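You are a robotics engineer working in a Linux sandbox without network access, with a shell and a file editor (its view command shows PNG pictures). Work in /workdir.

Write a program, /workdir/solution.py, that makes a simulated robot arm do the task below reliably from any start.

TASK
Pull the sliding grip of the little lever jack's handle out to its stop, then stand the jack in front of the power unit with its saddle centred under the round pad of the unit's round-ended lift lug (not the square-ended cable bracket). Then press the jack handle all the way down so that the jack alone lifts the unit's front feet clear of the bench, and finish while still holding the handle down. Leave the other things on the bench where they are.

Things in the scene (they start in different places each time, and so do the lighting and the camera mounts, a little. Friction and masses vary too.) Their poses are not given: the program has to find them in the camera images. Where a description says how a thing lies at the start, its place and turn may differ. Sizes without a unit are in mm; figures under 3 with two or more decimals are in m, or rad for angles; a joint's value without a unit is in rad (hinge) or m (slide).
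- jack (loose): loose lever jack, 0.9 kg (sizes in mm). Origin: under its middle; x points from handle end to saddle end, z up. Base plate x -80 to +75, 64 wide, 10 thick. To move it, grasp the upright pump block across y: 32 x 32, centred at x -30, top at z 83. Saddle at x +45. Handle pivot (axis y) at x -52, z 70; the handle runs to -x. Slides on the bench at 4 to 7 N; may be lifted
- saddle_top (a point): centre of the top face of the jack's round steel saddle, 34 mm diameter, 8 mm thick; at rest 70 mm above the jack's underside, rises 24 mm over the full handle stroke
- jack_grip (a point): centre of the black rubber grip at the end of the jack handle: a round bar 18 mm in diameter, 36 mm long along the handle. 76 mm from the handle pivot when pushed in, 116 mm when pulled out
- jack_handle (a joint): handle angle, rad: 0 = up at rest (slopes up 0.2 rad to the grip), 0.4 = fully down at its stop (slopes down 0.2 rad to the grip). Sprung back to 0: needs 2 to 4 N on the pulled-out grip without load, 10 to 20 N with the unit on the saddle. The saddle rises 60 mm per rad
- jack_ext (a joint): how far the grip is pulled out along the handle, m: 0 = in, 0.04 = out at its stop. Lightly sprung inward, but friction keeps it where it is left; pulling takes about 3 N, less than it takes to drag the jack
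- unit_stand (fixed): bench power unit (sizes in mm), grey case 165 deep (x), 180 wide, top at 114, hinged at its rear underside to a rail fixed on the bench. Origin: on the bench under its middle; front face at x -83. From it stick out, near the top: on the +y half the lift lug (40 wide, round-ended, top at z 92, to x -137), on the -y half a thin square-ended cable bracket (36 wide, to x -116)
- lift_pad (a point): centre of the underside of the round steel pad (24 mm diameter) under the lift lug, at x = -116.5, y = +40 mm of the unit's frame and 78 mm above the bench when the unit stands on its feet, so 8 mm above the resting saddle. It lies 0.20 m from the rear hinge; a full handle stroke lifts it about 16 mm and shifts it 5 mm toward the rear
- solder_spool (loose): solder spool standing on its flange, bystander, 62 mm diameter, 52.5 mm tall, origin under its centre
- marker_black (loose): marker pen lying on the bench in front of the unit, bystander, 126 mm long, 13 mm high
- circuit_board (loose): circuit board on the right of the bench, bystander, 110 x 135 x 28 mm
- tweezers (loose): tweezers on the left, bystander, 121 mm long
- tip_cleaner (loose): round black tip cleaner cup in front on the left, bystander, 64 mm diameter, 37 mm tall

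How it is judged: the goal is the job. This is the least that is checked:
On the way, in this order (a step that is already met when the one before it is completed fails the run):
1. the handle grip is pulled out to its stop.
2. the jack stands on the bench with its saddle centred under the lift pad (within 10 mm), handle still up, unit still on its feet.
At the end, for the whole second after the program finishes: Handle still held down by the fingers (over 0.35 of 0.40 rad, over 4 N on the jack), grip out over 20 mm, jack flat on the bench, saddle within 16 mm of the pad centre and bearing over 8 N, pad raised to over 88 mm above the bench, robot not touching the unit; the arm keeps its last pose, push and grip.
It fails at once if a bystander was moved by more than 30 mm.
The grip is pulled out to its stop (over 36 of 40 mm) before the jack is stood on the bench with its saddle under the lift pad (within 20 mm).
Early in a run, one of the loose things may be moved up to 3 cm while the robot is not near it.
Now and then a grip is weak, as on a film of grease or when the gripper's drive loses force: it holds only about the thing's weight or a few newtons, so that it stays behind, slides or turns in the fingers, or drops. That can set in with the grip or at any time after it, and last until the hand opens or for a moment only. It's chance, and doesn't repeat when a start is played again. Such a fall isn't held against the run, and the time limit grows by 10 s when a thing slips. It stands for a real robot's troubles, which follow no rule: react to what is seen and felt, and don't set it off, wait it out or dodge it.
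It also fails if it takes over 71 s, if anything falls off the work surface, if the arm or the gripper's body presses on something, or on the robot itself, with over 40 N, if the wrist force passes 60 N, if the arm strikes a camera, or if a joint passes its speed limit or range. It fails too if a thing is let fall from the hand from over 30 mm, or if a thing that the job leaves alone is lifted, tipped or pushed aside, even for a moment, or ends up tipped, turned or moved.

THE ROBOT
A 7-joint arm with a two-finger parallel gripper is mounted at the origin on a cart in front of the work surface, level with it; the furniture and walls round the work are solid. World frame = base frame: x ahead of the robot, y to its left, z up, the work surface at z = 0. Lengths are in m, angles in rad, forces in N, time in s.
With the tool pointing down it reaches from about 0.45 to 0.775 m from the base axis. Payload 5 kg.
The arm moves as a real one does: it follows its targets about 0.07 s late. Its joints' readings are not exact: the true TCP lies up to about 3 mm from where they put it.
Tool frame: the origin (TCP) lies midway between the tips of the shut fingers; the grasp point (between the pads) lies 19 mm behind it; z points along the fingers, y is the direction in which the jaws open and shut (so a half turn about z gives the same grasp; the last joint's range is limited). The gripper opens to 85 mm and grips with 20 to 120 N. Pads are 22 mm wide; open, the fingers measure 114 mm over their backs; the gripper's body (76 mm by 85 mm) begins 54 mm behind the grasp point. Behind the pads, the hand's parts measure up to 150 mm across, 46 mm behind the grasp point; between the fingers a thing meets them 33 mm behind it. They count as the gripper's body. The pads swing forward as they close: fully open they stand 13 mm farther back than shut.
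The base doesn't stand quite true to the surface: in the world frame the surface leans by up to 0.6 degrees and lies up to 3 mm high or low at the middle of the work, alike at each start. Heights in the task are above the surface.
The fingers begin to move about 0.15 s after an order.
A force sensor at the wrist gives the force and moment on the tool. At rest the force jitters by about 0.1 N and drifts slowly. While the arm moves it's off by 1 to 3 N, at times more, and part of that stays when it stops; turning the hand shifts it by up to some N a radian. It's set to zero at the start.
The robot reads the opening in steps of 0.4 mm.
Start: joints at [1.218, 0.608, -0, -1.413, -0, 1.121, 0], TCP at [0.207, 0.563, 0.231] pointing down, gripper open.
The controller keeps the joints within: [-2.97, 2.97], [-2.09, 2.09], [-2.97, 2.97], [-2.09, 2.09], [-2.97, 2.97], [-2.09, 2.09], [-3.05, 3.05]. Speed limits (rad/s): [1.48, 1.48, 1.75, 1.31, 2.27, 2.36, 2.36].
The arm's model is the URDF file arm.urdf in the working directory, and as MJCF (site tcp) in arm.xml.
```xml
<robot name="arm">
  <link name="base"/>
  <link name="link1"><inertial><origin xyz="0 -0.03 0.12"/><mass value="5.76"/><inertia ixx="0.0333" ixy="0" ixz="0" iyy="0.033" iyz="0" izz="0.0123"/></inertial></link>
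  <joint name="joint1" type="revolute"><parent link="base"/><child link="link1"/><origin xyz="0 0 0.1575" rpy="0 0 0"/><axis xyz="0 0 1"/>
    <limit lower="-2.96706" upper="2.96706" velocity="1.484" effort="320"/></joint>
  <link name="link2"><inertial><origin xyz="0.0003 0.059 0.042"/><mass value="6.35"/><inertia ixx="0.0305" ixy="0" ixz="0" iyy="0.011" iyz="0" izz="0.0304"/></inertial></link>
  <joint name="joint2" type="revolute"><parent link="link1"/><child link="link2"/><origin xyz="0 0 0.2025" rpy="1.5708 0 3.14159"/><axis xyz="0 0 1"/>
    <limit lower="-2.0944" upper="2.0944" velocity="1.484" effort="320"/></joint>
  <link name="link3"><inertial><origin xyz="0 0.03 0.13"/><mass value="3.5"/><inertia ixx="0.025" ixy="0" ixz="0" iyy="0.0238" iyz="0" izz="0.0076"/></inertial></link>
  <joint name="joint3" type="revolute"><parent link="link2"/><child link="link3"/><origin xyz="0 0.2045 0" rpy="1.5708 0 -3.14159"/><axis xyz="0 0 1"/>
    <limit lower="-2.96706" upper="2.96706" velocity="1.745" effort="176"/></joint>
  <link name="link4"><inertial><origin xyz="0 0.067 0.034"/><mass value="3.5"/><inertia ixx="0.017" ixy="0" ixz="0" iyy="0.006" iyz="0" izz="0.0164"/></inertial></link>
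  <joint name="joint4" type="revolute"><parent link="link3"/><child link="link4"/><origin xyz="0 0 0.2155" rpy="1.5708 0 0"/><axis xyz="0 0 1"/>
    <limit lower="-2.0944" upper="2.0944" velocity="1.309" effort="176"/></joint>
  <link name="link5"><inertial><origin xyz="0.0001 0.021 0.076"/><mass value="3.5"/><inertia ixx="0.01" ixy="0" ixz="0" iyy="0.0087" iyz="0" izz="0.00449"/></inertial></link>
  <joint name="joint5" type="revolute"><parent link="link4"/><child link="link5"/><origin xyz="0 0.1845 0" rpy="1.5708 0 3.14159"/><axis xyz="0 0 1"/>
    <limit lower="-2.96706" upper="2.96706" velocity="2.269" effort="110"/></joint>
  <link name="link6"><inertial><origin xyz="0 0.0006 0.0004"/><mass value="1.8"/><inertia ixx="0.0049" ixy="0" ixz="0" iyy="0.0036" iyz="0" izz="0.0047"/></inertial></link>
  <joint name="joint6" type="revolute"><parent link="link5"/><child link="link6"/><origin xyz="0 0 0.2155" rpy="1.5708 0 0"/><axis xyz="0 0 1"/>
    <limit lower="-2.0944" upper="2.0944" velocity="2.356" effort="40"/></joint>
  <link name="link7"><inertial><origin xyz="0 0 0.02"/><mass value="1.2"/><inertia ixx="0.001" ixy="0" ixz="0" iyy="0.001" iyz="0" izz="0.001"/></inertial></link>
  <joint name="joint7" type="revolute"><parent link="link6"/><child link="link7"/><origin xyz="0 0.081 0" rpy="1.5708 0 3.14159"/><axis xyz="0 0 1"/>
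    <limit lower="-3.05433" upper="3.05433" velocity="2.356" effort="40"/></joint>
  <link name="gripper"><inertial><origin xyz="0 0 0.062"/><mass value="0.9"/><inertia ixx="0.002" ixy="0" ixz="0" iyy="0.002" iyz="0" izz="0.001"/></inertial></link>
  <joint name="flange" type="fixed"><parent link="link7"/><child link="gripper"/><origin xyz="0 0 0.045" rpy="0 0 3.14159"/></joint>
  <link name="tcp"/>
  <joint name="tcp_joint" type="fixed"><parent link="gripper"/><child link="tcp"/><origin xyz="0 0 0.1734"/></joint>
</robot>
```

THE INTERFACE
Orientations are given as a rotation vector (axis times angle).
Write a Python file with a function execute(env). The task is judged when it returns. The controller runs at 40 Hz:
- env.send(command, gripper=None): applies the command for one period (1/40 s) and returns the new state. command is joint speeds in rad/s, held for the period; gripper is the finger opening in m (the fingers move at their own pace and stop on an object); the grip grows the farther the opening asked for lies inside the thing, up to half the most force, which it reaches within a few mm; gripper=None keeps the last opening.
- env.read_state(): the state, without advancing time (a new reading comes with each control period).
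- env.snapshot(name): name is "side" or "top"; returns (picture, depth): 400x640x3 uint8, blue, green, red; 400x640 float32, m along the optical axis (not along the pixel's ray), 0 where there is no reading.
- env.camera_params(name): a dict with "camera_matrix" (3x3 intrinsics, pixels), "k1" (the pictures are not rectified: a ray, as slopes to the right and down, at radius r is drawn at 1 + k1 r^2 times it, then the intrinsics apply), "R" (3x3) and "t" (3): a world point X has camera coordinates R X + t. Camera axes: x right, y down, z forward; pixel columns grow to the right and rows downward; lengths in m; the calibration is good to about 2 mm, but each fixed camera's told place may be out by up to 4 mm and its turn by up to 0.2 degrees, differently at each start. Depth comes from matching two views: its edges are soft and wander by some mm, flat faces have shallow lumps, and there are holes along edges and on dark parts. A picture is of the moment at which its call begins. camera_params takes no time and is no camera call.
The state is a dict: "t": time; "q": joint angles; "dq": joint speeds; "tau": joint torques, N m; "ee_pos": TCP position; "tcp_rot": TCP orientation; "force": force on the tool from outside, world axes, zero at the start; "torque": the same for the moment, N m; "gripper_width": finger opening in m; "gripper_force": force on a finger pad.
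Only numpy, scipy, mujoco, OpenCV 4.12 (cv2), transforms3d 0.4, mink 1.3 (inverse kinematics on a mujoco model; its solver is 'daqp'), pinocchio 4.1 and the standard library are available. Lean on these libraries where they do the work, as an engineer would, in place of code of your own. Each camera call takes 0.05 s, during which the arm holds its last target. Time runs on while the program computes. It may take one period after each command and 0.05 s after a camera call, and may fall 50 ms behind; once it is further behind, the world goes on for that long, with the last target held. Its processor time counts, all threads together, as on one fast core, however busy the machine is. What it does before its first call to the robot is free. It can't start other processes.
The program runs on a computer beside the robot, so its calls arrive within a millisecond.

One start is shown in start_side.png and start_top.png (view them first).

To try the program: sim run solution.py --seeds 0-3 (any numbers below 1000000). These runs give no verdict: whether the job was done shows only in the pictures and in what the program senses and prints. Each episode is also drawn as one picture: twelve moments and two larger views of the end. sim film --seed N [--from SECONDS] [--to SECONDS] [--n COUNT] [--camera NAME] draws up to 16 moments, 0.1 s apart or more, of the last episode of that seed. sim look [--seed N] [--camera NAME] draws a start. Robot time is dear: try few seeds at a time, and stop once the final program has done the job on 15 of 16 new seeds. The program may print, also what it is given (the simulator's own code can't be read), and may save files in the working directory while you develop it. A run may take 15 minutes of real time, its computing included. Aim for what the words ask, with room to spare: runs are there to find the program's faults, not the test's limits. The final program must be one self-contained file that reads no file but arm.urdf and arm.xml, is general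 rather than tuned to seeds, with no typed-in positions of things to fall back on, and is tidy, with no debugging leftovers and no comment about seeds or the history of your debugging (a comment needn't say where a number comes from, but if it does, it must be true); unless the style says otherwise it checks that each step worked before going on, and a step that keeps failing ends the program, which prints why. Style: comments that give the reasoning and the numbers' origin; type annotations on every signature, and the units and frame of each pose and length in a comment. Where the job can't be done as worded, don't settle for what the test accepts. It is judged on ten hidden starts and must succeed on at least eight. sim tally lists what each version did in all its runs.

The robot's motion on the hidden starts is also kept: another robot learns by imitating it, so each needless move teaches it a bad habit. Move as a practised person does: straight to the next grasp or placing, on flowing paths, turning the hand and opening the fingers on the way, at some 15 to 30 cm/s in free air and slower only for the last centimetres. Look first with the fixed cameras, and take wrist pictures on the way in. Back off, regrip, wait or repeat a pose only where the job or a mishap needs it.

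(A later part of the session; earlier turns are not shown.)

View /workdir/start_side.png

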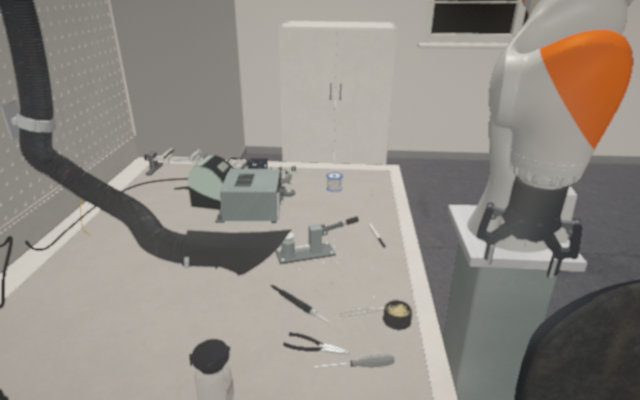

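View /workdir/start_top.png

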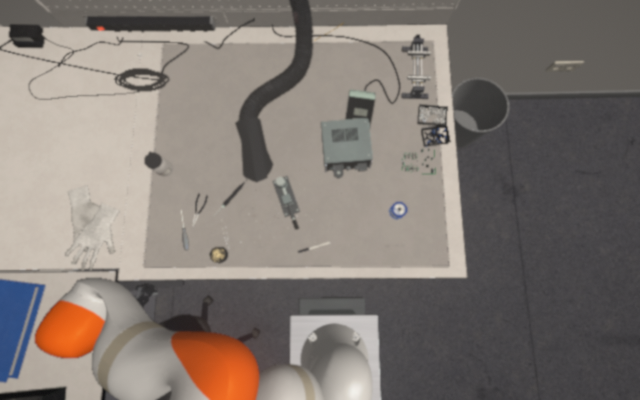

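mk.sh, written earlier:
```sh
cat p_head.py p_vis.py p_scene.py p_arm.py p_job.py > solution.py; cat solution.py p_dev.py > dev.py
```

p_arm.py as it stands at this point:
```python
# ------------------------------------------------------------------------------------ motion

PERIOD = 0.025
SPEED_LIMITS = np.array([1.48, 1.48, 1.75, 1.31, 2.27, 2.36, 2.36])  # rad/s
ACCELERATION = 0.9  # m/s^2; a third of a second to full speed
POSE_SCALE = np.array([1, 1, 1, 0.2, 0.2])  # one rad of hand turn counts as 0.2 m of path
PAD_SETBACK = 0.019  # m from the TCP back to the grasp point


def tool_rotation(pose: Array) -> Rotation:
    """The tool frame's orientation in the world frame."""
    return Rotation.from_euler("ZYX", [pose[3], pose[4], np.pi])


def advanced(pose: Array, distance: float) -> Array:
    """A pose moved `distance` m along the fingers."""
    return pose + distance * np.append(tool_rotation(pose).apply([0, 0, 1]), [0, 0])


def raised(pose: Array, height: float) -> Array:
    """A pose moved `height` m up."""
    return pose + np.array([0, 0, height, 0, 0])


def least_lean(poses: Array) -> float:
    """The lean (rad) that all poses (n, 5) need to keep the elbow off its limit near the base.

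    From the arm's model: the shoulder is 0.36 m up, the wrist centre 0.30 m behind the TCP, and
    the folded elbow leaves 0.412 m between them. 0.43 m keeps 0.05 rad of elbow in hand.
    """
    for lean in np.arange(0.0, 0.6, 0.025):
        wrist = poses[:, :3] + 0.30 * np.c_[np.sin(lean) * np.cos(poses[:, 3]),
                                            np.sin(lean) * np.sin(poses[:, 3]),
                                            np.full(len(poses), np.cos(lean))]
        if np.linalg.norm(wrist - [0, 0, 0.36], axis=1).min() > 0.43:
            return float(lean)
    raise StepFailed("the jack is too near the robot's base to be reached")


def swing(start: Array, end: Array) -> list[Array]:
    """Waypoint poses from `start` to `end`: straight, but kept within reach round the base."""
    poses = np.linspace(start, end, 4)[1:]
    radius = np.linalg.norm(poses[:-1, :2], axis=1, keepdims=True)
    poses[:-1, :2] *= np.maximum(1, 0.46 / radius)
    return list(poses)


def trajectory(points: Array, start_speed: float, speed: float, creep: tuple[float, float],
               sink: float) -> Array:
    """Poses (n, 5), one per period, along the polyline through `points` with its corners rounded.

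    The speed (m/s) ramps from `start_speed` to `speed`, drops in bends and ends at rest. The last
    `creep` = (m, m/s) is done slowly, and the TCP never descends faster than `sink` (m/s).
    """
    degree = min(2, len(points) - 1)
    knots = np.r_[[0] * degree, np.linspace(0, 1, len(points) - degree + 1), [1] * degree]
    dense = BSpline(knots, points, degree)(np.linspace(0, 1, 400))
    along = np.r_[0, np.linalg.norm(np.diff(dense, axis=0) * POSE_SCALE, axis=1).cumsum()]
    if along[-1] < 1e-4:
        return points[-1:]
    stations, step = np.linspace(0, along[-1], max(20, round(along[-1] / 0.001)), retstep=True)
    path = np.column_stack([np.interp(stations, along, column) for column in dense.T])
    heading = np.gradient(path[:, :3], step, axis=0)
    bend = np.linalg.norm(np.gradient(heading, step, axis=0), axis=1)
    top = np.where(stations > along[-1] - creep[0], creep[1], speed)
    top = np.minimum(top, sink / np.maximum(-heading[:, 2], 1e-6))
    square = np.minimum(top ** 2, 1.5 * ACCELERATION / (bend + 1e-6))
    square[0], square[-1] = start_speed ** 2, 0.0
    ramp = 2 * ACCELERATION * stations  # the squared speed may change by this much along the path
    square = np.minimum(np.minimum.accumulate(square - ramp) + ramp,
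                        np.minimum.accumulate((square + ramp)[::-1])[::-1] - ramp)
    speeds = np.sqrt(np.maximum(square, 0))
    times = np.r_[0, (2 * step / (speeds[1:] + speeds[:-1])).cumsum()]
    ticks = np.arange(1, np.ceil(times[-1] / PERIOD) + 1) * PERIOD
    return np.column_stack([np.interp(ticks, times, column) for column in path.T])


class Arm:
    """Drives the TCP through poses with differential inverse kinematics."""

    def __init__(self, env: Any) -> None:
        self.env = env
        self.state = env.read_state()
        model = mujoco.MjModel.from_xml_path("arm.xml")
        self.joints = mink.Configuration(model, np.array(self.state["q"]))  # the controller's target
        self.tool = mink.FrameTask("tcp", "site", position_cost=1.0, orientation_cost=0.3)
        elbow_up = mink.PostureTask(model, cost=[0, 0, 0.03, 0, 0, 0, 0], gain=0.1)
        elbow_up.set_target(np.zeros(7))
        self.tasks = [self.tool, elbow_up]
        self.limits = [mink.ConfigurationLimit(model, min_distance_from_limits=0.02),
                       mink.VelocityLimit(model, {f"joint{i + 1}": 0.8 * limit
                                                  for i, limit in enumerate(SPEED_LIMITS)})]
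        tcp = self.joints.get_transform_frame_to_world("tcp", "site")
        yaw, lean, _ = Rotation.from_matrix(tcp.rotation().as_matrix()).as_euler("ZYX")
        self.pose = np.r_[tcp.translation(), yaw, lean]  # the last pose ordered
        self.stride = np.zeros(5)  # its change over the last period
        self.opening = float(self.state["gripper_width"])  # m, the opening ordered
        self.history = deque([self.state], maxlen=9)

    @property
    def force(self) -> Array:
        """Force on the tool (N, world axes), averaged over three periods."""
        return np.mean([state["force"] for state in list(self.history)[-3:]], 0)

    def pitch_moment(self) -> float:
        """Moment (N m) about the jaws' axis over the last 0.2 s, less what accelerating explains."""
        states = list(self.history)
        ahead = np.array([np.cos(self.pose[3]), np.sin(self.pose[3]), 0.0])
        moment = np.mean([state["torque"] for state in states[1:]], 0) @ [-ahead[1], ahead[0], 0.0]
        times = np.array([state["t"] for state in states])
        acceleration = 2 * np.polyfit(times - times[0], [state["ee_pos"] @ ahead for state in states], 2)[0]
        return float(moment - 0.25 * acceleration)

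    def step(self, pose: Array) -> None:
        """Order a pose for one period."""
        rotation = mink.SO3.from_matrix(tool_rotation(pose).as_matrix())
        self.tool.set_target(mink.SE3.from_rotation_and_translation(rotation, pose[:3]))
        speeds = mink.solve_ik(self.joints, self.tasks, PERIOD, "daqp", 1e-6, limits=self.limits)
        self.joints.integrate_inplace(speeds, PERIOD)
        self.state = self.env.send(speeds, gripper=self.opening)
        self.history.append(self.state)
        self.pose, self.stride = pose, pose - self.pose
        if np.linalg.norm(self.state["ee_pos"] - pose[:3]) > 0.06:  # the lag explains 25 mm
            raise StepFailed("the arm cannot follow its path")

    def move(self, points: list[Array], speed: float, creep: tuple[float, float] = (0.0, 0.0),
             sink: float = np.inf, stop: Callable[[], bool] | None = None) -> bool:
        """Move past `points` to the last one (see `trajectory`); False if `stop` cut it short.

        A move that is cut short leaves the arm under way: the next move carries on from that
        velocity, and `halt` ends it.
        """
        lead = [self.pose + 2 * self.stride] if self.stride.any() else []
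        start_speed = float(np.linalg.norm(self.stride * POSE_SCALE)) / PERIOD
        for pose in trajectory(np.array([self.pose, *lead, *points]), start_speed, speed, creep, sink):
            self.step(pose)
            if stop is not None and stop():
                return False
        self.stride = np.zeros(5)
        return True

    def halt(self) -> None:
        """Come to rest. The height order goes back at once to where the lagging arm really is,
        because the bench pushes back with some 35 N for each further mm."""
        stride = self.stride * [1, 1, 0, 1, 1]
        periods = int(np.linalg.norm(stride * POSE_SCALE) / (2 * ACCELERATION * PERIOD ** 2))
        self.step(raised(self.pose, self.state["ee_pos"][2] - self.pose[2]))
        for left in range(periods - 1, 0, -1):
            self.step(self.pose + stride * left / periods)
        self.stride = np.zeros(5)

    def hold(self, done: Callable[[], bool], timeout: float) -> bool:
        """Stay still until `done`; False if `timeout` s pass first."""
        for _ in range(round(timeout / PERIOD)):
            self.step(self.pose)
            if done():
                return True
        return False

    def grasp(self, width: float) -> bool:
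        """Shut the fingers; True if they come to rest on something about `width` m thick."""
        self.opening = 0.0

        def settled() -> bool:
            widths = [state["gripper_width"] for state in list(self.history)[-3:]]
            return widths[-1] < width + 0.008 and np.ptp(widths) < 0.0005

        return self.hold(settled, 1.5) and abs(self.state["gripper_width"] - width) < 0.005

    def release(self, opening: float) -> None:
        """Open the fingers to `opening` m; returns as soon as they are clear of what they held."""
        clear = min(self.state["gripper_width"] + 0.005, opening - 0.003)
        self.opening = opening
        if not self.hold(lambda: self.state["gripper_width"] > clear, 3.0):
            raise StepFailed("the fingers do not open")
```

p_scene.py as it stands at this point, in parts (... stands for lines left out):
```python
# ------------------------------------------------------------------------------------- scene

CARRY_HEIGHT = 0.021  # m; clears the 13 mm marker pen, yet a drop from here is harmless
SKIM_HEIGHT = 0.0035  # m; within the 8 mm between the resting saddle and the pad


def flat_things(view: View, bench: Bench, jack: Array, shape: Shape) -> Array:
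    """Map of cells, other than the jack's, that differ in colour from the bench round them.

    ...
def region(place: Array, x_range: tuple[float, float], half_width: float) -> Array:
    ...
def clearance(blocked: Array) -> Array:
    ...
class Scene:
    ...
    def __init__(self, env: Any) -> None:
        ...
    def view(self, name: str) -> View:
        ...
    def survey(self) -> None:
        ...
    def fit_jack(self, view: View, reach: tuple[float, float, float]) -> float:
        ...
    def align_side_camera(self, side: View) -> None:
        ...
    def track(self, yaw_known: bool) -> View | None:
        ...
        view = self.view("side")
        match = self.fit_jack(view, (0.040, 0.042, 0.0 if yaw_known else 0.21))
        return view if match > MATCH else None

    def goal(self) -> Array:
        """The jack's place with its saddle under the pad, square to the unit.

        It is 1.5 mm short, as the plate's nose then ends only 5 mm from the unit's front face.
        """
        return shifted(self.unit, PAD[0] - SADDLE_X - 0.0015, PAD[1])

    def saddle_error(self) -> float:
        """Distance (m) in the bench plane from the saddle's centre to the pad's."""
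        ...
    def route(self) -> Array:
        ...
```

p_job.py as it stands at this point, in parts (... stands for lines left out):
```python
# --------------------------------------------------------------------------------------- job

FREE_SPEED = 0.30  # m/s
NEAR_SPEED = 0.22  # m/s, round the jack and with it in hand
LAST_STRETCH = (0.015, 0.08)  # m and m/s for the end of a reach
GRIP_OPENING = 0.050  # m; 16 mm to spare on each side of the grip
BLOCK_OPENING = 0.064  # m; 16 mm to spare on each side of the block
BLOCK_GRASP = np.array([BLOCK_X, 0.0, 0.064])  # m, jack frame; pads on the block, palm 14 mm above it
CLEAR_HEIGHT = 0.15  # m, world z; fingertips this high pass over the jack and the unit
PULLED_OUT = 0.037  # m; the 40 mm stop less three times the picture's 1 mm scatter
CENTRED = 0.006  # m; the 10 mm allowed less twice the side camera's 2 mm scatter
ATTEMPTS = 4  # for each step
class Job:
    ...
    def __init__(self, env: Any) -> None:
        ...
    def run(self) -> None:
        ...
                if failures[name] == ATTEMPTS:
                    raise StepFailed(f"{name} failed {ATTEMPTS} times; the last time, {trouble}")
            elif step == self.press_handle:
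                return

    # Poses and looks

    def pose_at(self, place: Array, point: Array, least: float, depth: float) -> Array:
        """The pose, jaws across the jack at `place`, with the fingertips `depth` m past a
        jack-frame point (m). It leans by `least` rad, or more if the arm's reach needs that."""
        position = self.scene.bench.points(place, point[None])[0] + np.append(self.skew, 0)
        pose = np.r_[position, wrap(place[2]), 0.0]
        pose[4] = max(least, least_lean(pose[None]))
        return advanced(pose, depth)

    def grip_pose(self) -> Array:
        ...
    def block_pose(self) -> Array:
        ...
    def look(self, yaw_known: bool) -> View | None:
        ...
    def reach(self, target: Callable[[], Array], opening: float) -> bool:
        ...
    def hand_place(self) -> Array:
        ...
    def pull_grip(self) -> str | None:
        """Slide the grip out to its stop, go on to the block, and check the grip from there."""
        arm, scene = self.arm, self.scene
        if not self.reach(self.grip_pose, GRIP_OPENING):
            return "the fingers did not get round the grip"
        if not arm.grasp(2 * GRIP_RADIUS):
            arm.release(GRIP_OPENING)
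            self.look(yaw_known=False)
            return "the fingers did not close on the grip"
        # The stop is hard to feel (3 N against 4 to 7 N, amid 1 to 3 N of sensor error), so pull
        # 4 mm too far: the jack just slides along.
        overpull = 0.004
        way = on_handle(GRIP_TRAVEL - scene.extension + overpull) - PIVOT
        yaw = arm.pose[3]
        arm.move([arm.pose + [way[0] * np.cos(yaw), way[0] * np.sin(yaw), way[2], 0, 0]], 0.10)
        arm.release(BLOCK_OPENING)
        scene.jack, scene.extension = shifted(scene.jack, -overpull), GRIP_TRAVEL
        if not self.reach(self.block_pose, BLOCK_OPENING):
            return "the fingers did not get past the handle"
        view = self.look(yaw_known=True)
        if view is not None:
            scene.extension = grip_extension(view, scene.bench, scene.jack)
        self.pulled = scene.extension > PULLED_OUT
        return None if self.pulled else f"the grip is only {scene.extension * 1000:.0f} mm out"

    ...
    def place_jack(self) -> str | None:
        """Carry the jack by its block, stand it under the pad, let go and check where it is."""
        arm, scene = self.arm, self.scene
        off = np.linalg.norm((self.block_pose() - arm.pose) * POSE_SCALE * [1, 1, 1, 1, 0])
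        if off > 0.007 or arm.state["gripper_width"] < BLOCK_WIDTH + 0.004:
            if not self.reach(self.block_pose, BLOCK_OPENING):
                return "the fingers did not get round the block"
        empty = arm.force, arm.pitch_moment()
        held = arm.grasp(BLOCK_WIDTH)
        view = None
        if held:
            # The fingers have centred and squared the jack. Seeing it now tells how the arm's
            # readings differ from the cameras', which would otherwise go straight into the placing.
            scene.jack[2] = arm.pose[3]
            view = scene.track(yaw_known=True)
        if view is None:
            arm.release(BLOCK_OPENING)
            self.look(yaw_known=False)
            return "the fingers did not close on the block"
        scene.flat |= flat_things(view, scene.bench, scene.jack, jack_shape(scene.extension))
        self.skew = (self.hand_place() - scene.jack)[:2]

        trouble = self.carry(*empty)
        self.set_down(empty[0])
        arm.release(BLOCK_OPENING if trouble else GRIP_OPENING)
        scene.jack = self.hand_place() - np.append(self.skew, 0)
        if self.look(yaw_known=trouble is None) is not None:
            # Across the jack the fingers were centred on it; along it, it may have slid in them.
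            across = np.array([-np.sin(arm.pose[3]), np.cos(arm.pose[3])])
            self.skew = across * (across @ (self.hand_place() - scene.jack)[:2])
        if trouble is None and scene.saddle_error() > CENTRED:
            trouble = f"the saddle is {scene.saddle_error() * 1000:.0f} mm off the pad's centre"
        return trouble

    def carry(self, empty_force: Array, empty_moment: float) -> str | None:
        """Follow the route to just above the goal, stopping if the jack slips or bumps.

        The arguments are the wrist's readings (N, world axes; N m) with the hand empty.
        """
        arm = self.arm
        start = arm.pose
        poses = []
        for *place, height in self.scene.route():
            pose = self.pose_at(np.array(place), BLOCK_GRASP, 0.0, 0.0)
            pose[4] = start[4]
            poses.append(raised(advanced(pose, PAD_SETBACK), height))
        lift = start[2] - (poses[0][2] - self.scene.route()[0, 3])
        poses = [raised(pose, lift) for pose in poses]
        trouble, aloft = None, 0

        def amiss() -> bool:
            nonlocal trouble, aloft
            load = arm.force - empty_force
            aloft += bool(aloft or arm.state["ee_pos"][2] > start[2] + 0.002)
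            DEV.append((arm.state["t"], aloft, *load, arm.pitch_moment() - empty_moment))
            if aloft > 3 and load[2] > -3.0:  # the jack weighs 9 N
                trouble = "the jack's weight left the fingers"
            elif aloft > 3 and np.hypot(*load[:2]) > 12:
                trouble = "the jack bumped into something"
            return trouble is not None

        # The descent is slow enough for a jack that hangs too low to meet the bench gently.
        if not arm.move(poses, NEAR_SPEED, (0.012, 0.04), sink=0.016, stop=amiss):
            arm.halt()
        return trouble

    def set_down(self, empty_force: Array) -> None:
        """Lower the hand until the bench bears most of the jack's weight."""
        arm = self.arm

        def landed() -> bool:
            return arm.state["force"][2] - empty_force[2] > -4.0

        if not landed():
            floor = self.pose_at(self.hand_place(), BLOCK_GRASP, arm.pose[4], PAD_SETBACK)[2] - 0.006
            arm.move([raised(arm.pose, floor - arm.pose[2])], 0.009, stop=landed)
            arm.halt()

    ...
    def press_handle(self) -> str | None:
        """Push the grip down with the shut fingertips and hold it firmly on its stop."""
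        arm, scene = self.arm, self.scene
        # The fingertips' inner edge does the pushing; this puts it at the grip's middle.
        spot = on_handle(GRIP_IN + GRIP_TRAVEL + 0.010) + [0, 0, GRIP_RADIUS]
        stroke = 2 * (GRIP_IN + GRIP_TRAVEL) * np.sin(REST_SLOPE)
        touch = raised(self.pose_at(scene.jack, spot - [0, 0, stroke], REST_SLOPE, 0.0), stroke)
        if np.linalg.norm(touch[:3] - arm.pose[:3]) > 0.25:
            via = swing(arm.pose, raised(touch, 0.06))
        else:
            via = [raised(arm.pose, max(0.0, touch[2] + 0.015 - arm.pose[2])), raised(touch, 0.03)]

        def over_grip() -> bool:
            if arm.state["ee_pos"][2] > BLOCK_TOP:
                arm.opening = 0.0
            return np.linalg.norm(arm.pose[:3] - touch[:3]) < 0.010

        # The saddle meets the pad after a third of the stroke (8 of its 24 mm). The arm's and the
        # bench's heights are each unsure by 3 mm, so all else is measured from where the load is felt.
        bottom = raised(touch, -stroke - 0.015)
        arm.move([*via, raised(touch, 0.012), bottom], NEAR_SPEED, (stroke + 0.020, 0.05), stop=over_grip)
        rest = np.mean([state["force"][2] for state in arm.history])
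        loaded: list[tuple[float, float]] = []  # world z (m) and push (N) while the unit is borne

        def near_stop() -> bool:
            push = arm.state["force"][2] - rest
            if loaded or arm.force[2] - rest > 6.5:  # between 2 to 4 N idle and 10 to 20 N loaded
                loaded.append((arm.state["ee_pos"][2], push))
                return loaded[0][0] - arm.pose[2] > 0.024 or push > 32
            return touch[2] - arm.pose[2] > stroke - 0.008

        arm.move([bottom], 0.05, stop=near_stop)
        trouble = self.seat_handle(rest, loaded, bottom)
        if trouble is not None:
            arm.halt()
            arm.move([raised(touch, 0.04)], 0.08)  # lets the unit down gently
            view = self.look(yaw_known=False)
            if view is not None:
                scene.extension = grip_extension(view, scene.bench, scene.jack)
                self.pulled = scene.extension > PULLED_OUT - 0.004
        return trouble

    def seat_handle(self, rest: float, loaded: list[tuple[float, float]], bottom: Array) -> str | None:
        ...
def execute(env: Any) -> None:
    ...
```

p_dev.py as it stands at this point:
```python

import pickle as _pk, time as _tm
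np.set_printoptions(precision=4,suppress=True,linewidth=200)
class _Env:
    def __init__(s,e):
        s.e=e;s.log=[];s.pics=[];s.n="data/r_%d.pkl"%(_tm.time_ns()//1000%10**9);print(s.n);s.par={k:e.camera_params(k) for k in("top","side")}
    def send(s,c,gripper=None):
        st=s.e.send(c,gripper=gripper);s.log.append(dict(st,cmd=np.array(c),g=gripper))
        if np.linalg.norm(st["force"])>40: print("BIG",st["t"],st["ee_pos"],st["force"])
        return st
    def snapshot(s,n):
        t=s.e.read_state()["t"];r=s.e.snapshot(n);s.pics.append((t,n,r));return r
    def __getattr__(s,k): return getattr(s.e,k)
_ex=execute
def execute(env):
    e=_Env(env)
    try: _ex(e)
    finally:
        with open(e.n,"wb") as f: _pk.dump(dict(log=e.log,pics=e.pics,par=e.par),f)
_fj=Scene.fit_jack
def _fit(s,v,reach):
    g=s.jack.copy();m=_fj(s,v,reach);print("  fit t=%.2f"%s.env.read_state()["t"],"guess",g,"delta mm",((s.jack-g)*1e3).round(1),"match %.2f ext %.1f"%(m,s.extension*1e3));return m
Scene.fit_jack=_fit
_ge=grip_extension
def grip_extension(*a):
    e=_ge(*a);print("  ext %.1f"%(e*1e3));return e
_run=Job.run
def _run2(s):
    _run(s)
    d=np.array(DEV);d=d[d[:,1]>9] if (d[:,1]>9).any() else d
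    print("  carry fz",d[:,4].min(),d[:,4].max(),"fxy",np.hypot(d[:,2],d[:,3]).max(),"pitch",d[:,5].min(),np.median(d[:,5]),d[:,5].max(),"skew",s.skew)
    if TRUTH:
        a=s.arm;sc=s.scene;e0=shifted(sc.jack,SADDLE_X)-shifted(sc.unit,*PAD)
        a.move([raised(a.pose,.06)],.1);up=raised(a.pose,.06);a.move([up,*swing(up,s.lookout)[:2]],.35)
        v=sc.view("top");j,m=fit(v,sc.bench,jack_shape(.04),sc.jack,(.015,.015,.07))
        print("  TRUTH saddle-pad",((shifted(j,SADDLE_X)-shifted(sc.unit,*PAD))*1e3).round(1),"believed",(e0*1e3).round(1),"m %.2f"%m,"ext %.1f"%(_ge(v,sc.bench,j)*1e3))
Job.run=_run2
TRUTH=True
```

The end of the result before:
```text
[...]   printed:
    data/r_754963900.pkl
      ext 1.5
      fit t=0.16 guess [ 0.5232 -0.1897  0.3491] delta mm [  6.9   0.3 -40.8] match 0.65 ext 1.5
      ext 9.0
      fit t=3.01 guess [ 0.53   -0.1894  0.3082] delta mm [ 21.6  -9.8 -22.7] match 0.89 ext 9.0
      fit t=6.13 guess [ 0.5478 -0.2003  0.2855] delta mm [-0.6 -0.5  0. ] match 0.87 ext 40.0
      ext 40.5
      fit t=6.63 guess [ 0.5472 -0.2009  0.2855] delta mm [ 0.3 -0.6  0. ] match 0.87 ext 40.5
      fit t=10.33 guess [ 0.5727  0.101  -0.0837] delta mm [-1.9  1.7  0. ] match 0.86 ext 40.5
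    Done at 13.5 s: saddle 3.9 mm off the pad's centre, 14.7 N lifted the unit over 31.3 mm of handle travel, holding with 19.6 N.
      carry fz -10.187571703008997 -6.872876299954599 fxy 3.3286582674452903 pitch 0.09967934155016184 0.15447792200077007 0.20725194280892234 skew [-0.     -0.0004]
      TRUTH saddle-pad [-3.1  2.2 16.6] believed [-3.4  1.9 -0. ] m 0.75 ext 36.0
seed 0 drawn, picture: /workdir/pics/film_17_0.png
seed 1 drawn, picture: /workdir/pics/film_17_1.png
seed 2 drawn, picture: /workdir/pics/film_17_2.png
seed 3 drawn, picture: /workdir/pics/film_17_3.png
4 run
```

```bash
cd /workdir; cat > t5.py <<'E'
import sys,pickle,glob,numpy as np
from scipy.spatial.transform import Rotation as R
np.set_printoptions(precision=2,suppress=True,linewidth=250)
for f in sys.argv[1:]:
    L=pickle.load(open(f,"rb"))["log"]
    t=np.array([s["t"] for s in L]);P=np.array([s["ee_pos"] for s in L]);F=np.array([s["force"] for s in L]);M=np.array([s["torque"] for s in L]);w=np.array([s["gripper_width"] for s in L]);gf=np.array([s["gripper_force"] for s in L])
    Rm=R.from_rotvec([s["tcp_rot"] for s in L]).as_matrix()
    Mt=np.einsum("nji,nj->ni",Rm,M)
    k=np.flatnonzero((abs(w-.0315)<.002)&(gf>30));i0=k[0];b=Mt[i0-10:i0-6].mean(0)
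    k=k[P[k,2]>P[i0,2]+.003];k=k[4:-4]
    A=np.gradient(np.gradient(P,t,axis=0),t,axis=0);At=np.einsum("nji,nj->ni",Rm,A)
    sm=lambda x:np.convolve(x,np.ones(5)/5,"same")
    c=np.polyfit(sm(At[:,0])[k],sm(Mt[:,1]-b[1])[k],1)
    print(f,"base",b,"fit",c,"res",np.ptp(sm(Mt[:,1]-b[1])[k]-np.polyval(c,sm(At[:,0])[k])).round(3))
    print(" My",sm(Mt[:,1]-b[1])[k][::4]);print(" Mz",sm(Mt[:,2]-b[2])[k][::4])
    print(" v",np.linalg.norm(np.gradient(P,t,axis=0),axis=1)[::5][:110])
E
python3 t5.py data/r_7549*
```

```bash
cd /workdir; sim film --seed 2 --from 2.4 --to 13 --n 16
```

```text
data/r_754963900.pkl base [-0.01  0.    0.01] fit [-0.35 -0.17] res 0.029
 My [-0.18 -0.17 -0.2  -0.2  -0.2  -0.19 -0.18 -0.19 -0.17 -0.18 -0.17 -0.16 -0.16 -0.16 -0.19 -0.18 -0.17 -0.17 -0.17 -0.18 -0.2  -0.21 -0.24 -0.33 -0.27  0.09 -0.11 -0.17 -0.07]
 Mz [ 0.02  0.    0.    0.    0.    0.01  0.    0.    0.   -0.    0.    0.    0.01 -0.   -0.   -0.    0.    0.   -0.    0.    0.   -0.    0.    0.   -0.    0.   -0.    0.   -0.  ]
 v [0.   0.08 0.19 0.29 0.29 0.29 0.29 0.29 0.29 0.29 0.29 0.29 0.29 0.29 0.29 0.29 0.29 0.29 0.29 0.29 0.29 0.29 0.29 0.23 0.28 0.17 0.19 0.22 0.11 0.08 0.02 0.   0.   0.   0.04 0.1  0.1  0.04 0.   0.01 0.1  0.2  0.21 0.21 0.2  0.11 0.08 0.   0.
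 0.   0.   0.02 0.12 0.21 0.22 0.21 0.22 0.21 0.21 0.21 0.21 0.21 0.21 0.2  0.1  0.04 0.02 0.02 0.02 0.02 0.04 0.08 0.13 0.04 0.04 0.02 0.01 0.01 0.   0.   0.01 0.11 0.21 0.22 0.21 0.21 0.21 0.21 0.16 0.08 0.07 0.05 0.05 0.05 0.05 0.05 0.05 0.05
 0.05 0.02 0.01 0.01 0.01 0.01 0.   0.   0.04 0.1  0.1  0.1 ]
data/r_754963924.pkl base [-0.   -0.02  0.02] fit [-0.36 -0.19] res 0.034
 My [ 0.07 -0.08 -0.22 -0.22 -0.23 -0.22 -0.22 -0.22 -0.23 -0.23 -0.24 -0.22 -0.19 -0.19 -0.19 -0.18 -0.19 -0.2  -0.21 -0.24 -0.27 -0.39 -0.18  0.04 -0.17 -0.18 -0.08 -0.16 -0.2 ]
 Mz [ 0.02  0.   -0.   -0.   -0.01 -0.   -0.   -0.01 -0.01 -0.01 -0.01 -0.01 -0.03 -0.02 -0.01 -0.02 -0.01 -0.01 -0.01 -0.01 -0.   -0.01 -0.01 -0.01 -0.01 -0.01 -0.01 -0.02 -0.01]
 v [0.   0.08 0.19 0.28 0.29 0.29 0.29 0.29 0.29 0.29 0.29 0.29 0.29 0.29 0.29 0.29 0.29 0.29 0.29 0.29 0.29 0.29 0.29 0.18 0.29 0.23 0.14 0.23 0.17 0.08 0.06 0.   0.   0.   0.   0.08 0.1  0.1  0.03 0.   0.02 0.12 0.21 0.21 0.21 0.19 0.09 0.07 0.
 0.   0.   0.   0.03 0.14 0.22 0.22 0.22 0.22 0.22 0.22 0.22 0.22 0.2  0.09 0.04 0.02 0.02 0.02 0.02 0.04 0.08 0.13 0.04 0.04 0.02 0.01 0.01 0.01 0.   0.   0.01 0.11 0.21 0.22 0.21 0.21 0.21 0.21 0.15 0.08 0.07 0.05 0.05 0.05 0.05 0.05 0.05 0.05
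 0.05 0.02 0.01 0.01 0.01 0.01 0.   0.   0.02 0.1  0.1  0.1 ]
data/r_754964879.pkl base [0.   0.01 0.02] fit [-0.35 -0.15] res 0.034
 My [ 0.25 -0.02 -0.22 -0.33 -0.39 -0.35 -0.24 -0.2  -0.13 -0.13 -0.16 -0.15 -0.15 -0.16 -0.18 -0.2  -0.23 -0.3  -0.33  0.08 -0.06 -0.17 -0.1  -0.07]
 Mz [ 0.   -0.   -0.    0.01  0.    0.01  0.   -0.   -0.01 -0.01  0.    0.    0.    0.01  0.   -0.    0.    0.   -0.   -0.   -0.   -0.    0.   -0.  ]
 v [0.   0.08 0.19 0.28 0.28 0.28 0.28 0.28 0.28 0.28 0.29 0.28 0.29 0.29 0.29 0.29 0.29 0.28 0.28 0.28 0.28 0.14 0.28 0.2  0.17 0.24 0.14 0.08 0.04 0.   0.   0.   0.01 0.09 0.1  0.09 0.01 0.   0.04 0.15 0.21 0.21 0.21 0.17 0.08 0.06 0.   0.   0.
 0.   0.06 0.16 0.22 0.22 0.22 0.22 0.22 0.22 0.13 0.07 0.06 0.05 0.04 0.04 0.05 0.09 0.13 0.04 0.04 0.02 0.01 0.01 0.01 0.   0.   0.02 0.13 0.22 0.22 0.21 0.21 0.21 0.21 0.14 0.09 0.07 0.05 0.05 0.05 0.05 0.05 0.05 0.05 0.05 0.02 0.01 0.01 0.
 0.   0.   0.02 0.1  0.1  0.1  0.1  0.06 0.04 0.15 0.25 0.32]
data/r_754966927.pkl base [-0.11  0.09  0.03] fit [-0.35 -0.11] res 0.064
 My [-0.21 -0.19 -0.16 -0.14 -0.13 -0.13 -0.13 -0.12 -0.13 -0.13 -0.12 -0.12 -0.11 -0.11 -0.11 -0.1  -0.1  -0.19 -0.41 -0.24  0.14  0.01 -0.1  -0.04 -0.01 -0.09]
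 Mz [0.01 0.01 0.01 0.01 0.   0.   0.   0.01 0.01 0.01 0.01 0.01 0.01 0.02 0.02 0.02 0.02 0.02 0.02 0.01 0.01 0.02 0.02 0.02 0.01 0.02]
 v [0.01 0.08 0.19 0.28 0.29 0.29 0.29 0.29 0.29 0.29 0.29 0.29 0.29 0.29 0.29 0.29 0.29 0.29 0.29 0.29 0.29 0.29 0.29 0.29 0.29 0.27 0.28 0.29 0.2  0.16 0.23 0.13 0.08 0.03 0.   0.   0.   0.02 0.1  0.1  0.1  0.02 0.   0.02 0.12 0.21 0.21 0.21 0.19
 0.09 0.07 0.   0.   0.   0.   0.03 0.13 0.17 0.22 0.22 0.22 0.22 0.22 0.22 0.22 0.22 0.22 0.22 0.22 0.22 0.22 0.2  0.14 0.04 0.04 0.02 0.01 0.01 0.01 0.   0.   0.01 0.11 0.21 0.22 0.21 0.21 0.21 0.21 0.16 0.07 0.09 0.05 0.05 0.05 0.05 0.05 0.05
 0.05 0.05 0.02 0.01 0.01 0.01 0.01 0.   0.   0.08 0.1  0.1 ]
```

```text
picture: /workdir/pics/part_0_2.png
```

View /workdir/pics/part_0_2.png

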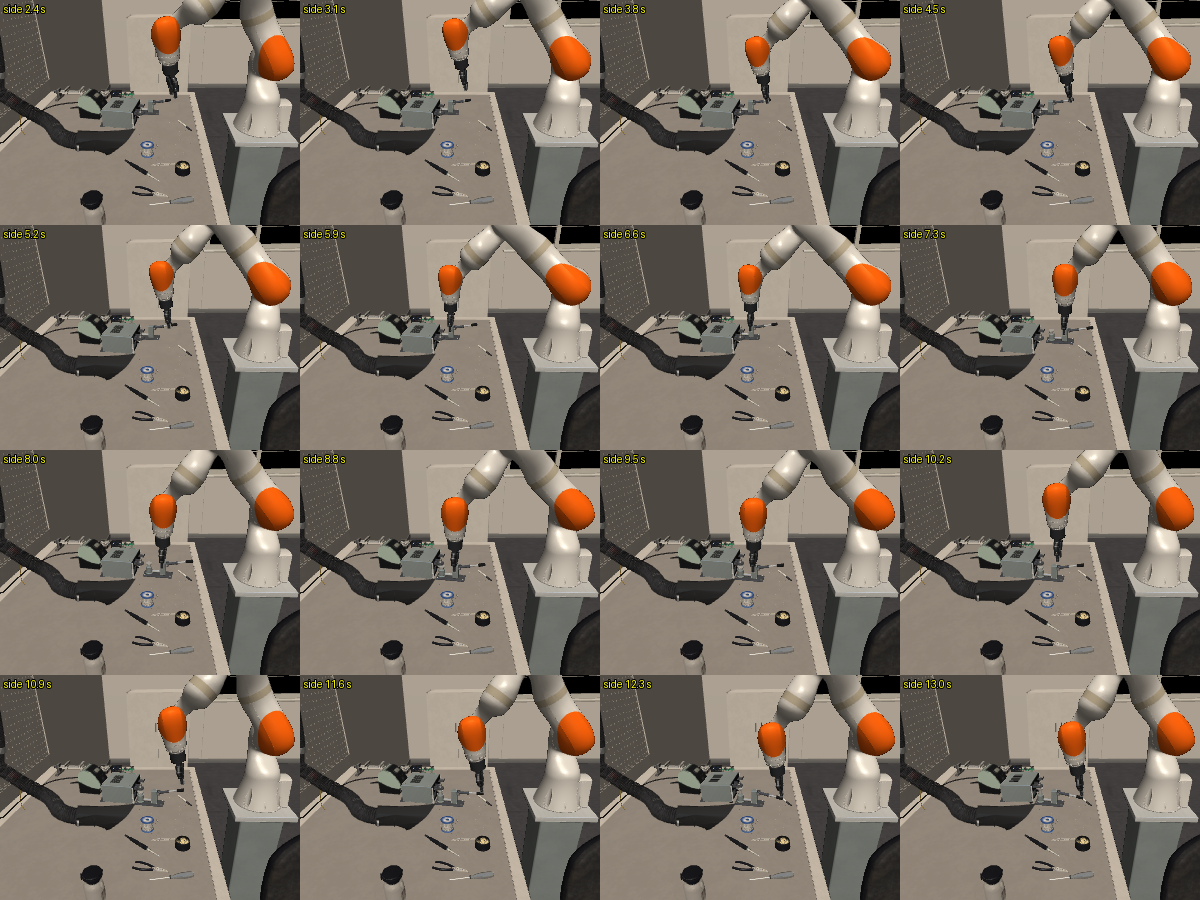

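```bash
cd /workdir; python3 - <<'E'
s=open("p_arm.py").read()
a=s.index("    def pitch_moment");b=s.index("    def step(self")
s=s[:a]+'''    @property
    def twist(self) -> Array:
        """Moments (N m) about the jaws' axis and the vertical, averaged over the last 0.15 s.

        What accelerating the hand with the jack in it explains (0.35 N m per m/s^2, from logged
        carries) is taken off, which leaves both steady to about 0.03 N m.
        """
        times, positions, moments = (np.array([state[key] for state in self.history])
                                     for key in ("t", "ee_pos", "torque"))
        ahead = np.array([np.cos(self.pose[3]), np.sin(self.pose[3]), 0.0])
        speeds = np.diff(positions @ ahead) / np.diff(times)
        acceleration = (speeds[-1] - speeds[0]) / (times[-1] - times[1])
        moment = moments[1:-1].mean(0)
        return np.array([moment @ [-ahead[1], ahead[0], 0.0] - 0.35 * acceleration, moment[2]])

'''+s[b:]
s=s.replace("maxlen=9","maxlen=8")
a=s.index("    def release")
s=s[:a]+'''    def release(self, width: float, opening: float) -> None:
        """Open the fingers to `opening` m; returns once they are clear of a thing `width` m thick."""
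        self.opening = opening
        if not self.hold(lambda: self.state["gripper_width"] > width + 0.005, 3.0):
            raise StepFailed("the fingers do not open")


'''
s=s.replace('''def least_lean(poses: Array) -> float:
    """The lean (rad) that all poses (n, 5) need to keep the elbow off its limit near the base.
''','''def least_lean(poses: Array) -> float:
    """The lean (rad) that all poses (n, 5) need to keep the elbow off its limit near the base.
''')
open("p_arm.py","w").write(s)

s=open("p_scene.py").read()
s=s.replace("CARRY_HEIGHT = 0.021","CARRY_HEIGHT = 0.020").replace("It is 1.5 mm short, as the plate's nose then ends only 5 mm from the unit's front face.","It is 1 mm short, as centring leaves the plate's nose only 3.5 mm from the unit's front face.").replace("SADDLE_X - 0.0015","SADDLE_X - 0.001")
open("p_scene.py","w").write(s)

s=open("p_job.py").read()
a=s.index("    def pose_at");b=s.index("    def look(")
s=s[:a]+'''    def pose_at(self, place: Array, point: Array, lean: float = 0.0, depth: float = 0.0) -> Array:
        """The pose, jaws across a jack at `place`, with the fingertips `depth` m past a point
        (m, jack frame) and the hand leaning by `lean` rad."""
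        position = self.scene.bench.points(place, point[None])[0] + np.append(self.skew, 0)
        return advanced(np.r_[position, wrap(place[2]), lean], depth)

    def handle_lean(self) -> float:
        """The lean (rad) for work on the grip: square to the resting handle, if the arm's reach
        allows that with the grip pulled out and pressed down."""
        tip = on_handle(GRIP_IN + GRIP_TRAVEL + 0.015, -REST_SLOPE)
        return max(REST_SLOPE, least_lean(self.pose_at(self.scene.jack, tip)[None]))

    def grip_pose(self) -> Array:
        """The pose that takes the grip between the pads."""
        return self.pose_at(self.scene.jack, on_handle(GRIP_IN + self.scene.extension),
                            self.handle_lean(), PAD_SETBACK - 0.003)

    def block_pose(self) -> Array:
        """The pose that takes the pump block, leaning as much as the whole carry will need."""
        lean = least_lean(np.array([self.pose_at(waypoint[:3], BLOCK_GRASP, 0.0, PAD_SETBACK)
                                    for waypoint in self.scene.route()]))
        return self.pose_at(self.scene.jack, BLOCK_GRASP, lean, PAD_SETBACK)

'''+s[b:]
s=s.replace("            arm.release(GRIP_OPENING)\n","            arm.release(2 * GRIP_RADIUS, GRIP_OPENING)\n")
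s=s.replace("0.10)\n        arm.release(BLOCK_OPENING)","0.10)\n        arm.release(2 * GRIP_RADIUS, BLOCK_OPENING)")
s=s.replace("arm.release(BLOCK_OPENING)","arm.release(BLOCK_WIDTH, BLOCK_OPENING)").replace("arm.release(BLOCK_OPENING if","arm.release(BLOCK_WIDTH, BLOCK_OPENING if")
s=s.replace("empty = arm.force, arm.pitch_moment()","empty = arm.force").replace("self.carry(*empty)","self.carry(empty)").replace("empty[0]","empty")
s=s.replace("if self.look(yaw_known=trouble is None) is not None:","if self.look(yaw_known=trouble is None) is not None and trouble is None:")
a=s.index("    def carry(");b=s.index("    def set_down")
s=s[:a]+'''    def carry(self, empty: Array) -> str | None:
        """Follow the route to just above the goal, stopping if the jack slips or bumps.

        `empty` is the wrist force (N, world axes) with nothing in the hand.
        """
        arm = self.arm
        start = arm.pose
        route = self.scene.route()
        poses = np.array([self.pose_at(place, BLOCK_GRASP, start[4], PAD_SETBACK) for place in route[:, :3]])
        poses[:, 2] += route[:, 3] + start[2] - poses[0, 2]
        twists: list[Array] = []  # one for each period since the jack left the bench

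        def fault() -> str | None:
            if not twists and arm.state["ee_pos"][2] < start[2] + 0.002:
                return None
            twists.append(arm.twist)
            load = arm.force - empty
            DEV.append((arm.state["t"], len(twists), *load, *(twists[-1] - twists[min(8, len(twists) - 1)]), arm.state["gripper_force"]))
            if len(twists) > 3 and load[2] > -3.0:  # the jack weighs 9 N
                return "the jack's weight left the fingers"
            if len(twists) > 3 and np.hypot(*load[:2]) > 12:
                return "the jack bumped into something"
            # The jack is nose-heavy by about 0.15 N m: in a weak grip it tips, and its nose drags.
            if len(twists) > 8 and np.abs(twists[-1] - twists[8]).max() > 0.10:
                return "the jack turned in the fingers"
            return None

        trouble = None

        def amiss() -> bool:
            nonlocal trouble
            trouble = fault()
            return trouble is not None

        # The descent is slow enough for a jack that hangs too low to meet the bench gently.
        if not arm.move(list(poses), NEAR_SPEED, (0.012, 0.04), sink=0.018, stop=amiss):
            arm.halt()
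        return trouble

'''+s[b:]
a=s.index("        # The fingertips' inner edge");b=s.index("        if np.linalg.norm(touch[:3] - arm.pose[:3]) > 0.25")
s=s[:a]+'''        lean = self.handle_lean()

        def on_grip(slope: float) -> Array:
            """The pose with the fingertips' inner edge, 11 mm from the TCP, on the grip's middle."""
            top = on_handle(GRIP_IN + GRIP_TRAVEL, slope) + GRIP_RADIUS * np.array([np.sin(slope), 0, np.cos(slope)])
            return self.pose_at(scene.jack, top + 0.011 * np.array([-np.cos(lean), 0, np.sin(lean)]), lean)

        # Following the grip's arc keeps it from being dragged back in. The arm's and the bench's
        # heights are each unsure by 3 mm, so the path runs on past the stop and force ends it.
        touch, level, down = on_grip(REST_SLOPE), on_grip(0.0), on_grip(-REST_SLOPE)
        bottom = raised(down, -0.015)
'''+s[b:]
a=s.index("        # The saddle meets the pad after");b=s.index("        rest = np.mean")
s=s[:a]+'''        arm.move([*via, raised(touch, 0.012), touch], NEAR_SPEED, (0.008, PRESS_SPEED), stop=over_grip)
'''+s[b:]
s=s.replace("return touch[2] - arm.pose[2] > stroke - 0.008","return arm.pose[2] < down[2] + 0.008").replace("arm.move([bottom], 0.05, stop=near_stop)","arm.move([touch, level, down, bottom], PRESS_SPEED, stop=near_stop)")
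s=s.replace("< 0.010\n\n        arm.move([*via, raised(touch, 0.012)","< 0.007\n\n        arm.move([*via, raised(touch, 0.012)")
s=s.replace("LAST_STRETCH = ","PRESS_SPEED = 0.05  # m/s\nLAST_STRETCH = ")
open("p_job.py","w").write(s)
s=open("p_dev.py").read()
s=s.replace('''"pitch",d[:,5].min(),np.median(d[:,5]),d[:,5].max(),''','''"twist",abs(d[:,5:7]).max(0),"gf",d[:,7].min().round(),''').replace("d[:,4].min(),d[:,4].max()","d[:,4].min().round(1),d[:,4].max().round(1)").replace("np.hypot(d[:,2],d[:,3]).max()","np.hypot(d[:,2],d[:,3]).max().round(1)")
s=s.replace('print("  ext %.1f"%(e*1e3))','e>.015 and print("  ext %.1f"%(e*1e3))')
open("p_dev.py","w").write(s)
E
sh mk.sh; sim run dev.py --seeds 4-9 | grep -v drawn
```

```text
seed 4: ran (23.06 s, 0.06 s of it while the program computed)
  peaks (forces smoothed over 0.04 s; joint_speed as a share of its limit): {'wrist_N': 35.9, 'joint_speed': 0.45}
  printed:
    data/r_932660554.pkl
      fit t=0.10 guess [ 0.605 -0.14   0.   ] delta mm [-1.9  0.6  6.4] match 0.82 ext 11.5
      fit t=2.78 guess [ 0.6031 -0.1394  0.0064] delta mm [ 17.7 -11.1 -15.7] match 0.83 ext 9.5
      fit t=5.98 guess [ 0.6169 -0.1504 -0.0093] delta mm [-1.1  3.9  0. ] match 0.80 ext 40.0
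      ext 38.5
      fit t=6.48 guess [ 0.6158 -0.1466 -0.0093] delta mm [0.1 0.8 0. ] match 0.84 ext 38.5
      fit t=9.08 guess [ 0.6301  0.0675 -0.1872] delta mm [-2.1 -0.2  0. ] match 0.74 ext 38.5
      fit t=12.96 guess [ 0.628   0.0673 -0.1872] delta mm [  0.2  -0.9 -11.9] match 0.78 ext 38.5
      ext 38.0
    12.9 s, pressing the handle: the handle stopped 20 mm after taking the load, not 31 mm
      fit t=15.91 guess [ 0.6282  0.0663 -0.1992] delta mm [ 0.2 -0.2 -4.9] match 0.77 ext 38.0
      ext 36.5
    15.9 s, pressing the handle: the handle stopped 20 mm after taking the load, not 31 mm
      fit t=18.83 guess [ 0.6284  0.0661 -0.204 ] delta mm [-0.1  0.2  2.7] match 0.78 ext 36.5
      ext 35.5
    18.8 s, pressing the handle: the handle stopped 19 mm after taking the load, not 31 mm
      fit t=21.76 guess [ 0.6282  0.0663 -0.2013] delta mm [ 0.1 -0.1 -1.1] match 0.77 ext 35.5
      ext 34.0
    21.7 s, pressing the handle: the handle stopped 19 mm after taking the load, not 31 mm
    Stopped: pressing the handle failed 4 times; the last time, the handle stopped 19 mm after taking the load, not 31 mm
seed 5: ran (15.6 s)
  peaks (forces smoothed over 0.04 s; joint_speed as a share of its limit): {'wrist_N': 21.49, 'joint_speed': 0.48}
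  printed:
    data/r_932705715.pkl
      fit t=0.10 guess [ 0.571   0.13   -0.5236] delta mm [ 10.2  -3.8 -22.5] match 0.90 ext -7.0
      fit t=1.93 guess [ 0.5811  0.1262 -0.5461] delta mm [-0.7 -1.5 -5.4] match 0.82 ext 3.5
      fit t=5.22 guess [ 0.5771  0.1269 -0.5515] delta mm [-25.6  12.4   0. ] match 0.78 ext 40.0
      ext 39.0
      fit t=6.15 guess [ 0.5515  0.1393 -0.5515] delta mm [ 0.4 -0.2  0. ] match 0.83 ext 39.0
      fit t=8.65 guess [ 0.6213  0.0835 -0.0999] delta mm [0.  2.1 0. ] match 0.78 ext 39.0
    Done at 11.9 s: saddle 2.4 mm off the pad's centre, 16.1 N lifted the unit over 32.0 mm of handle travel, holding with 20.7 N.
      carry fz -9.7 -6.7 fxy 3.3 twist [0.0697 0.06  ] gf 60.0 skew [-0.0002 -0.002 ]
      TRUTH saddle-pad [ -0.    0.8 -16.6] believed [-1.   2.2  0. ] m 0.78 ext 38.0
seed 6: ran (16.37 s)
  peaks (forces smoothed over 0.04 s; joint_speed as a share of its limit): {'wrist_N': 20.85, 'joint_speed': 0.5}
  printed:
    data/r_932665304.pkl
      fit t=0.10 guess [0.495 0.27  0.   ] delta mm [ 0.4  0.3 13.4] match 0.79 ext 8.5
      fit t=1.43 guess [0.4954 0.2703 0.0134] delta mm [  0.1  -0.8 -15.8] match 0.82 ext 9.0
      fit t=3.30 guess [ 0.4955  0.2696 -0.0024] delta mm [24.  -2.4 -9. ] match 0.79 ext 9.0
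    3.2 s, pulling the grip out: the fingers did not close on the grip
      fit t=5.92 guess [ 0.5155  0.2672 -0.0114] delta mm [2.2 1.  0. ] match 0.82 ext 40.0
      ext 39.5
      fit t=6.42 guess [ 0.5177  0.2681 -0.0114] delta mm [0.  0.2 0. ] match 0.83 ext 39.5
      fit t=9.50 guess [0.5661 0.1136 0.2071] delta mm [0.4 1.5 0. ] match 0.80 ext 39.5
    Done at 12.7 s: saddle 1.4 mm off the pad's centre, 14.8 N lifted the unit over 31.6 mm of handle travel, holding with 19.7 N.
      carry fz -10.0 -6.2 fxy 4.1 twist [0.0281 0.0418] gf 60.0 skew [ 0.0004 -0.002 ]
      TRUTH saddle-pad [0.2 2.  4.7] believed [-0.6  1.3 -0. ] m 0.79 ext 39.0
seed 7: stopped at 13.81 s: the force at the wrist passed 60 N (13.81 s)
  peaks (forces smoothed over 0.04 s; joint_speed as a share of its limit): {'wrist_N': 62.42, 'joint_speed': 0.46}
  printed:
    data/r_932701923.pkl
      fit t=0.10 guess [ 0.5045 -0.3952 -0.1745] delta mm [ 3.6  3.3 -3.4] match 0.80 ext -1.5
      fit t=3.45 guess [ 0.5082 -0.3919 -0.1779] delta mm [-14.6  -8.1  -0. ] match 0.66 ext 2.0
      fit t=6.72 guess [ 0.4896 -0.3993 -0.178 ] delta mm [0.5 0.5 0. ] match 0.74 ext 40.0
      ext 39.0
      fit t=7.22 guess [ 0.4901 -0.3989 -0.178 ] delta mm [0.  0.7 0. ] match 0.73 ext 39.0
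      fit t=7.80 guess [ 0.4895 -0.3829 -0.1755] delta mm [ 2.2 -1.  -6.4] match 0.73 ext 39.0
    7.8 s, standing the jack under the pad: the jack's weight left the fingers
      fit t=8.60 guess [ 0.4918 -0.3839 -0.1819] delta mm [-0.2 -0.3  0. ] match 0.71 ext 39.0
      fit t=11.57 guess [ 0.4722  0.0862 -0.1   ] delta mm [ -9.1  -6.7 101. ] match 0.78 ext 39.0
    11.5 s, standing the jack under the pad: the jack turned in the fingers
      fit t=12.53 guess [0.4631 0.0794 0.0009] delta mm [0. 0. 0.] match 0.30 ext 39.0
      fit t=12.78 guess [0.4631 0.0794 0.0009] delta mm [  0.5 -10.3 118.4] match 0.72 ext 39.0
    12.7 s, standing the jack under the pad: the fingers did not close on the block
    BIG 13.8 [0.4335 0.0648 0.0794] [-20.0204  20.6006 113.9528]
seed 8: ran (15.2 s)
  peaks (forces smoothed over 0.04 s; joint_speed as a share of its limit): {'wrist_N': 21.36, 'joint_speed': 0.53}
  printed:
    data/r_962215861.pkl
      fit t=0.10 guess [ 0.5232  0.1447 -0.3491] delta mm [ 7.4  1.8 44.9] match 0.83 ext -5.0
      fit t=1.80 guess [ 0.5305  0.1465 -0.3042] delta mm [ 15.3   4.  -12.2] match 0.88 ext 2.5
      fit t=5.08 guess [ 0.542   0.1517 -0.3164] delta mm [1. 0. 0.] match 0.83 ext 40.0
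      ext 39.5
      fit t=5.55 guess [ 0.543   0.1517 -0.3164] delta mm [-0. -0.  0.] match 0.83 ext 39.5
      fit t=8.07 guess [ 0.5372 -0.0118 -0.0561] delta mm [0.8 1.1 0. ] match 0.91 ext 39.5
    Done at 11.3 s: saddle 1.2 mm off the pad's centre, 14.6 N lifted the unit over 32.2 mm of handle travel, holding with 19.6 N.
      carry fz -9.7 -6.2 fxy 6.4 twist [0.0232 0.023 ] gf 60.0 skew [-0.0001 -0.0012]
      TRUTH saddle-pad [-0.4  0.9  9.3] believed [-0.2  1.2 -0. ] m 0.75 ext 37.0
seed 9: ran (15.08 s, 0.06 s of it while the program computed)
  peaks (forces smoothed over 0.04 s; joint_speed as a share of its limit): {'wrist_N': 24.99, 'joint_speed': 0.49}
  printed:
    data/r_963856044.pkl
      fit t=0.10 guess [0.5432 0.3153 0.3491] delta mm [-4.3 -2.3 -4.6] match 0.83 ext 14.0
      fit t=1.48 guess [0.5389 0.3129 0.3445] delta mm [-7.9 17.4 -2.7] match 0.87 ext 9.0
      fit t=4.53 guess [0.5272 0.329  0.3418] delta mm [-0.5  0.3  0. ] match 0.86 ext 40.0
      ext 41.5
      fit t=5.03 guess [0.5267 0.3293 0.3418] delta mm [0.3 0.4 0. ] match 0.89 ext 41.5
      fit t=8.03 guess [ 0.6216 -0.0071  0.1198] delta mm [1.2 2.9 0. ] match 0.82 ext 41.5
    Done at 11.2 s: saddle 2.7 mm off the pad's centre, 19.5 N lifted the unit over 31.2 mm of handle travel, holding with 24.4 N.
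      carry fz -9.9 -6.7 fxy 6.0 twist [0.0185 0.0239] gf 60.0 skew [ 0.0004 -0.0033]
      TRUTH saddle-pad [-0.4  2.2  3.7] believed [ 0.3  2.7 -0. ] m 0.78 ext 38.5
6 run
```

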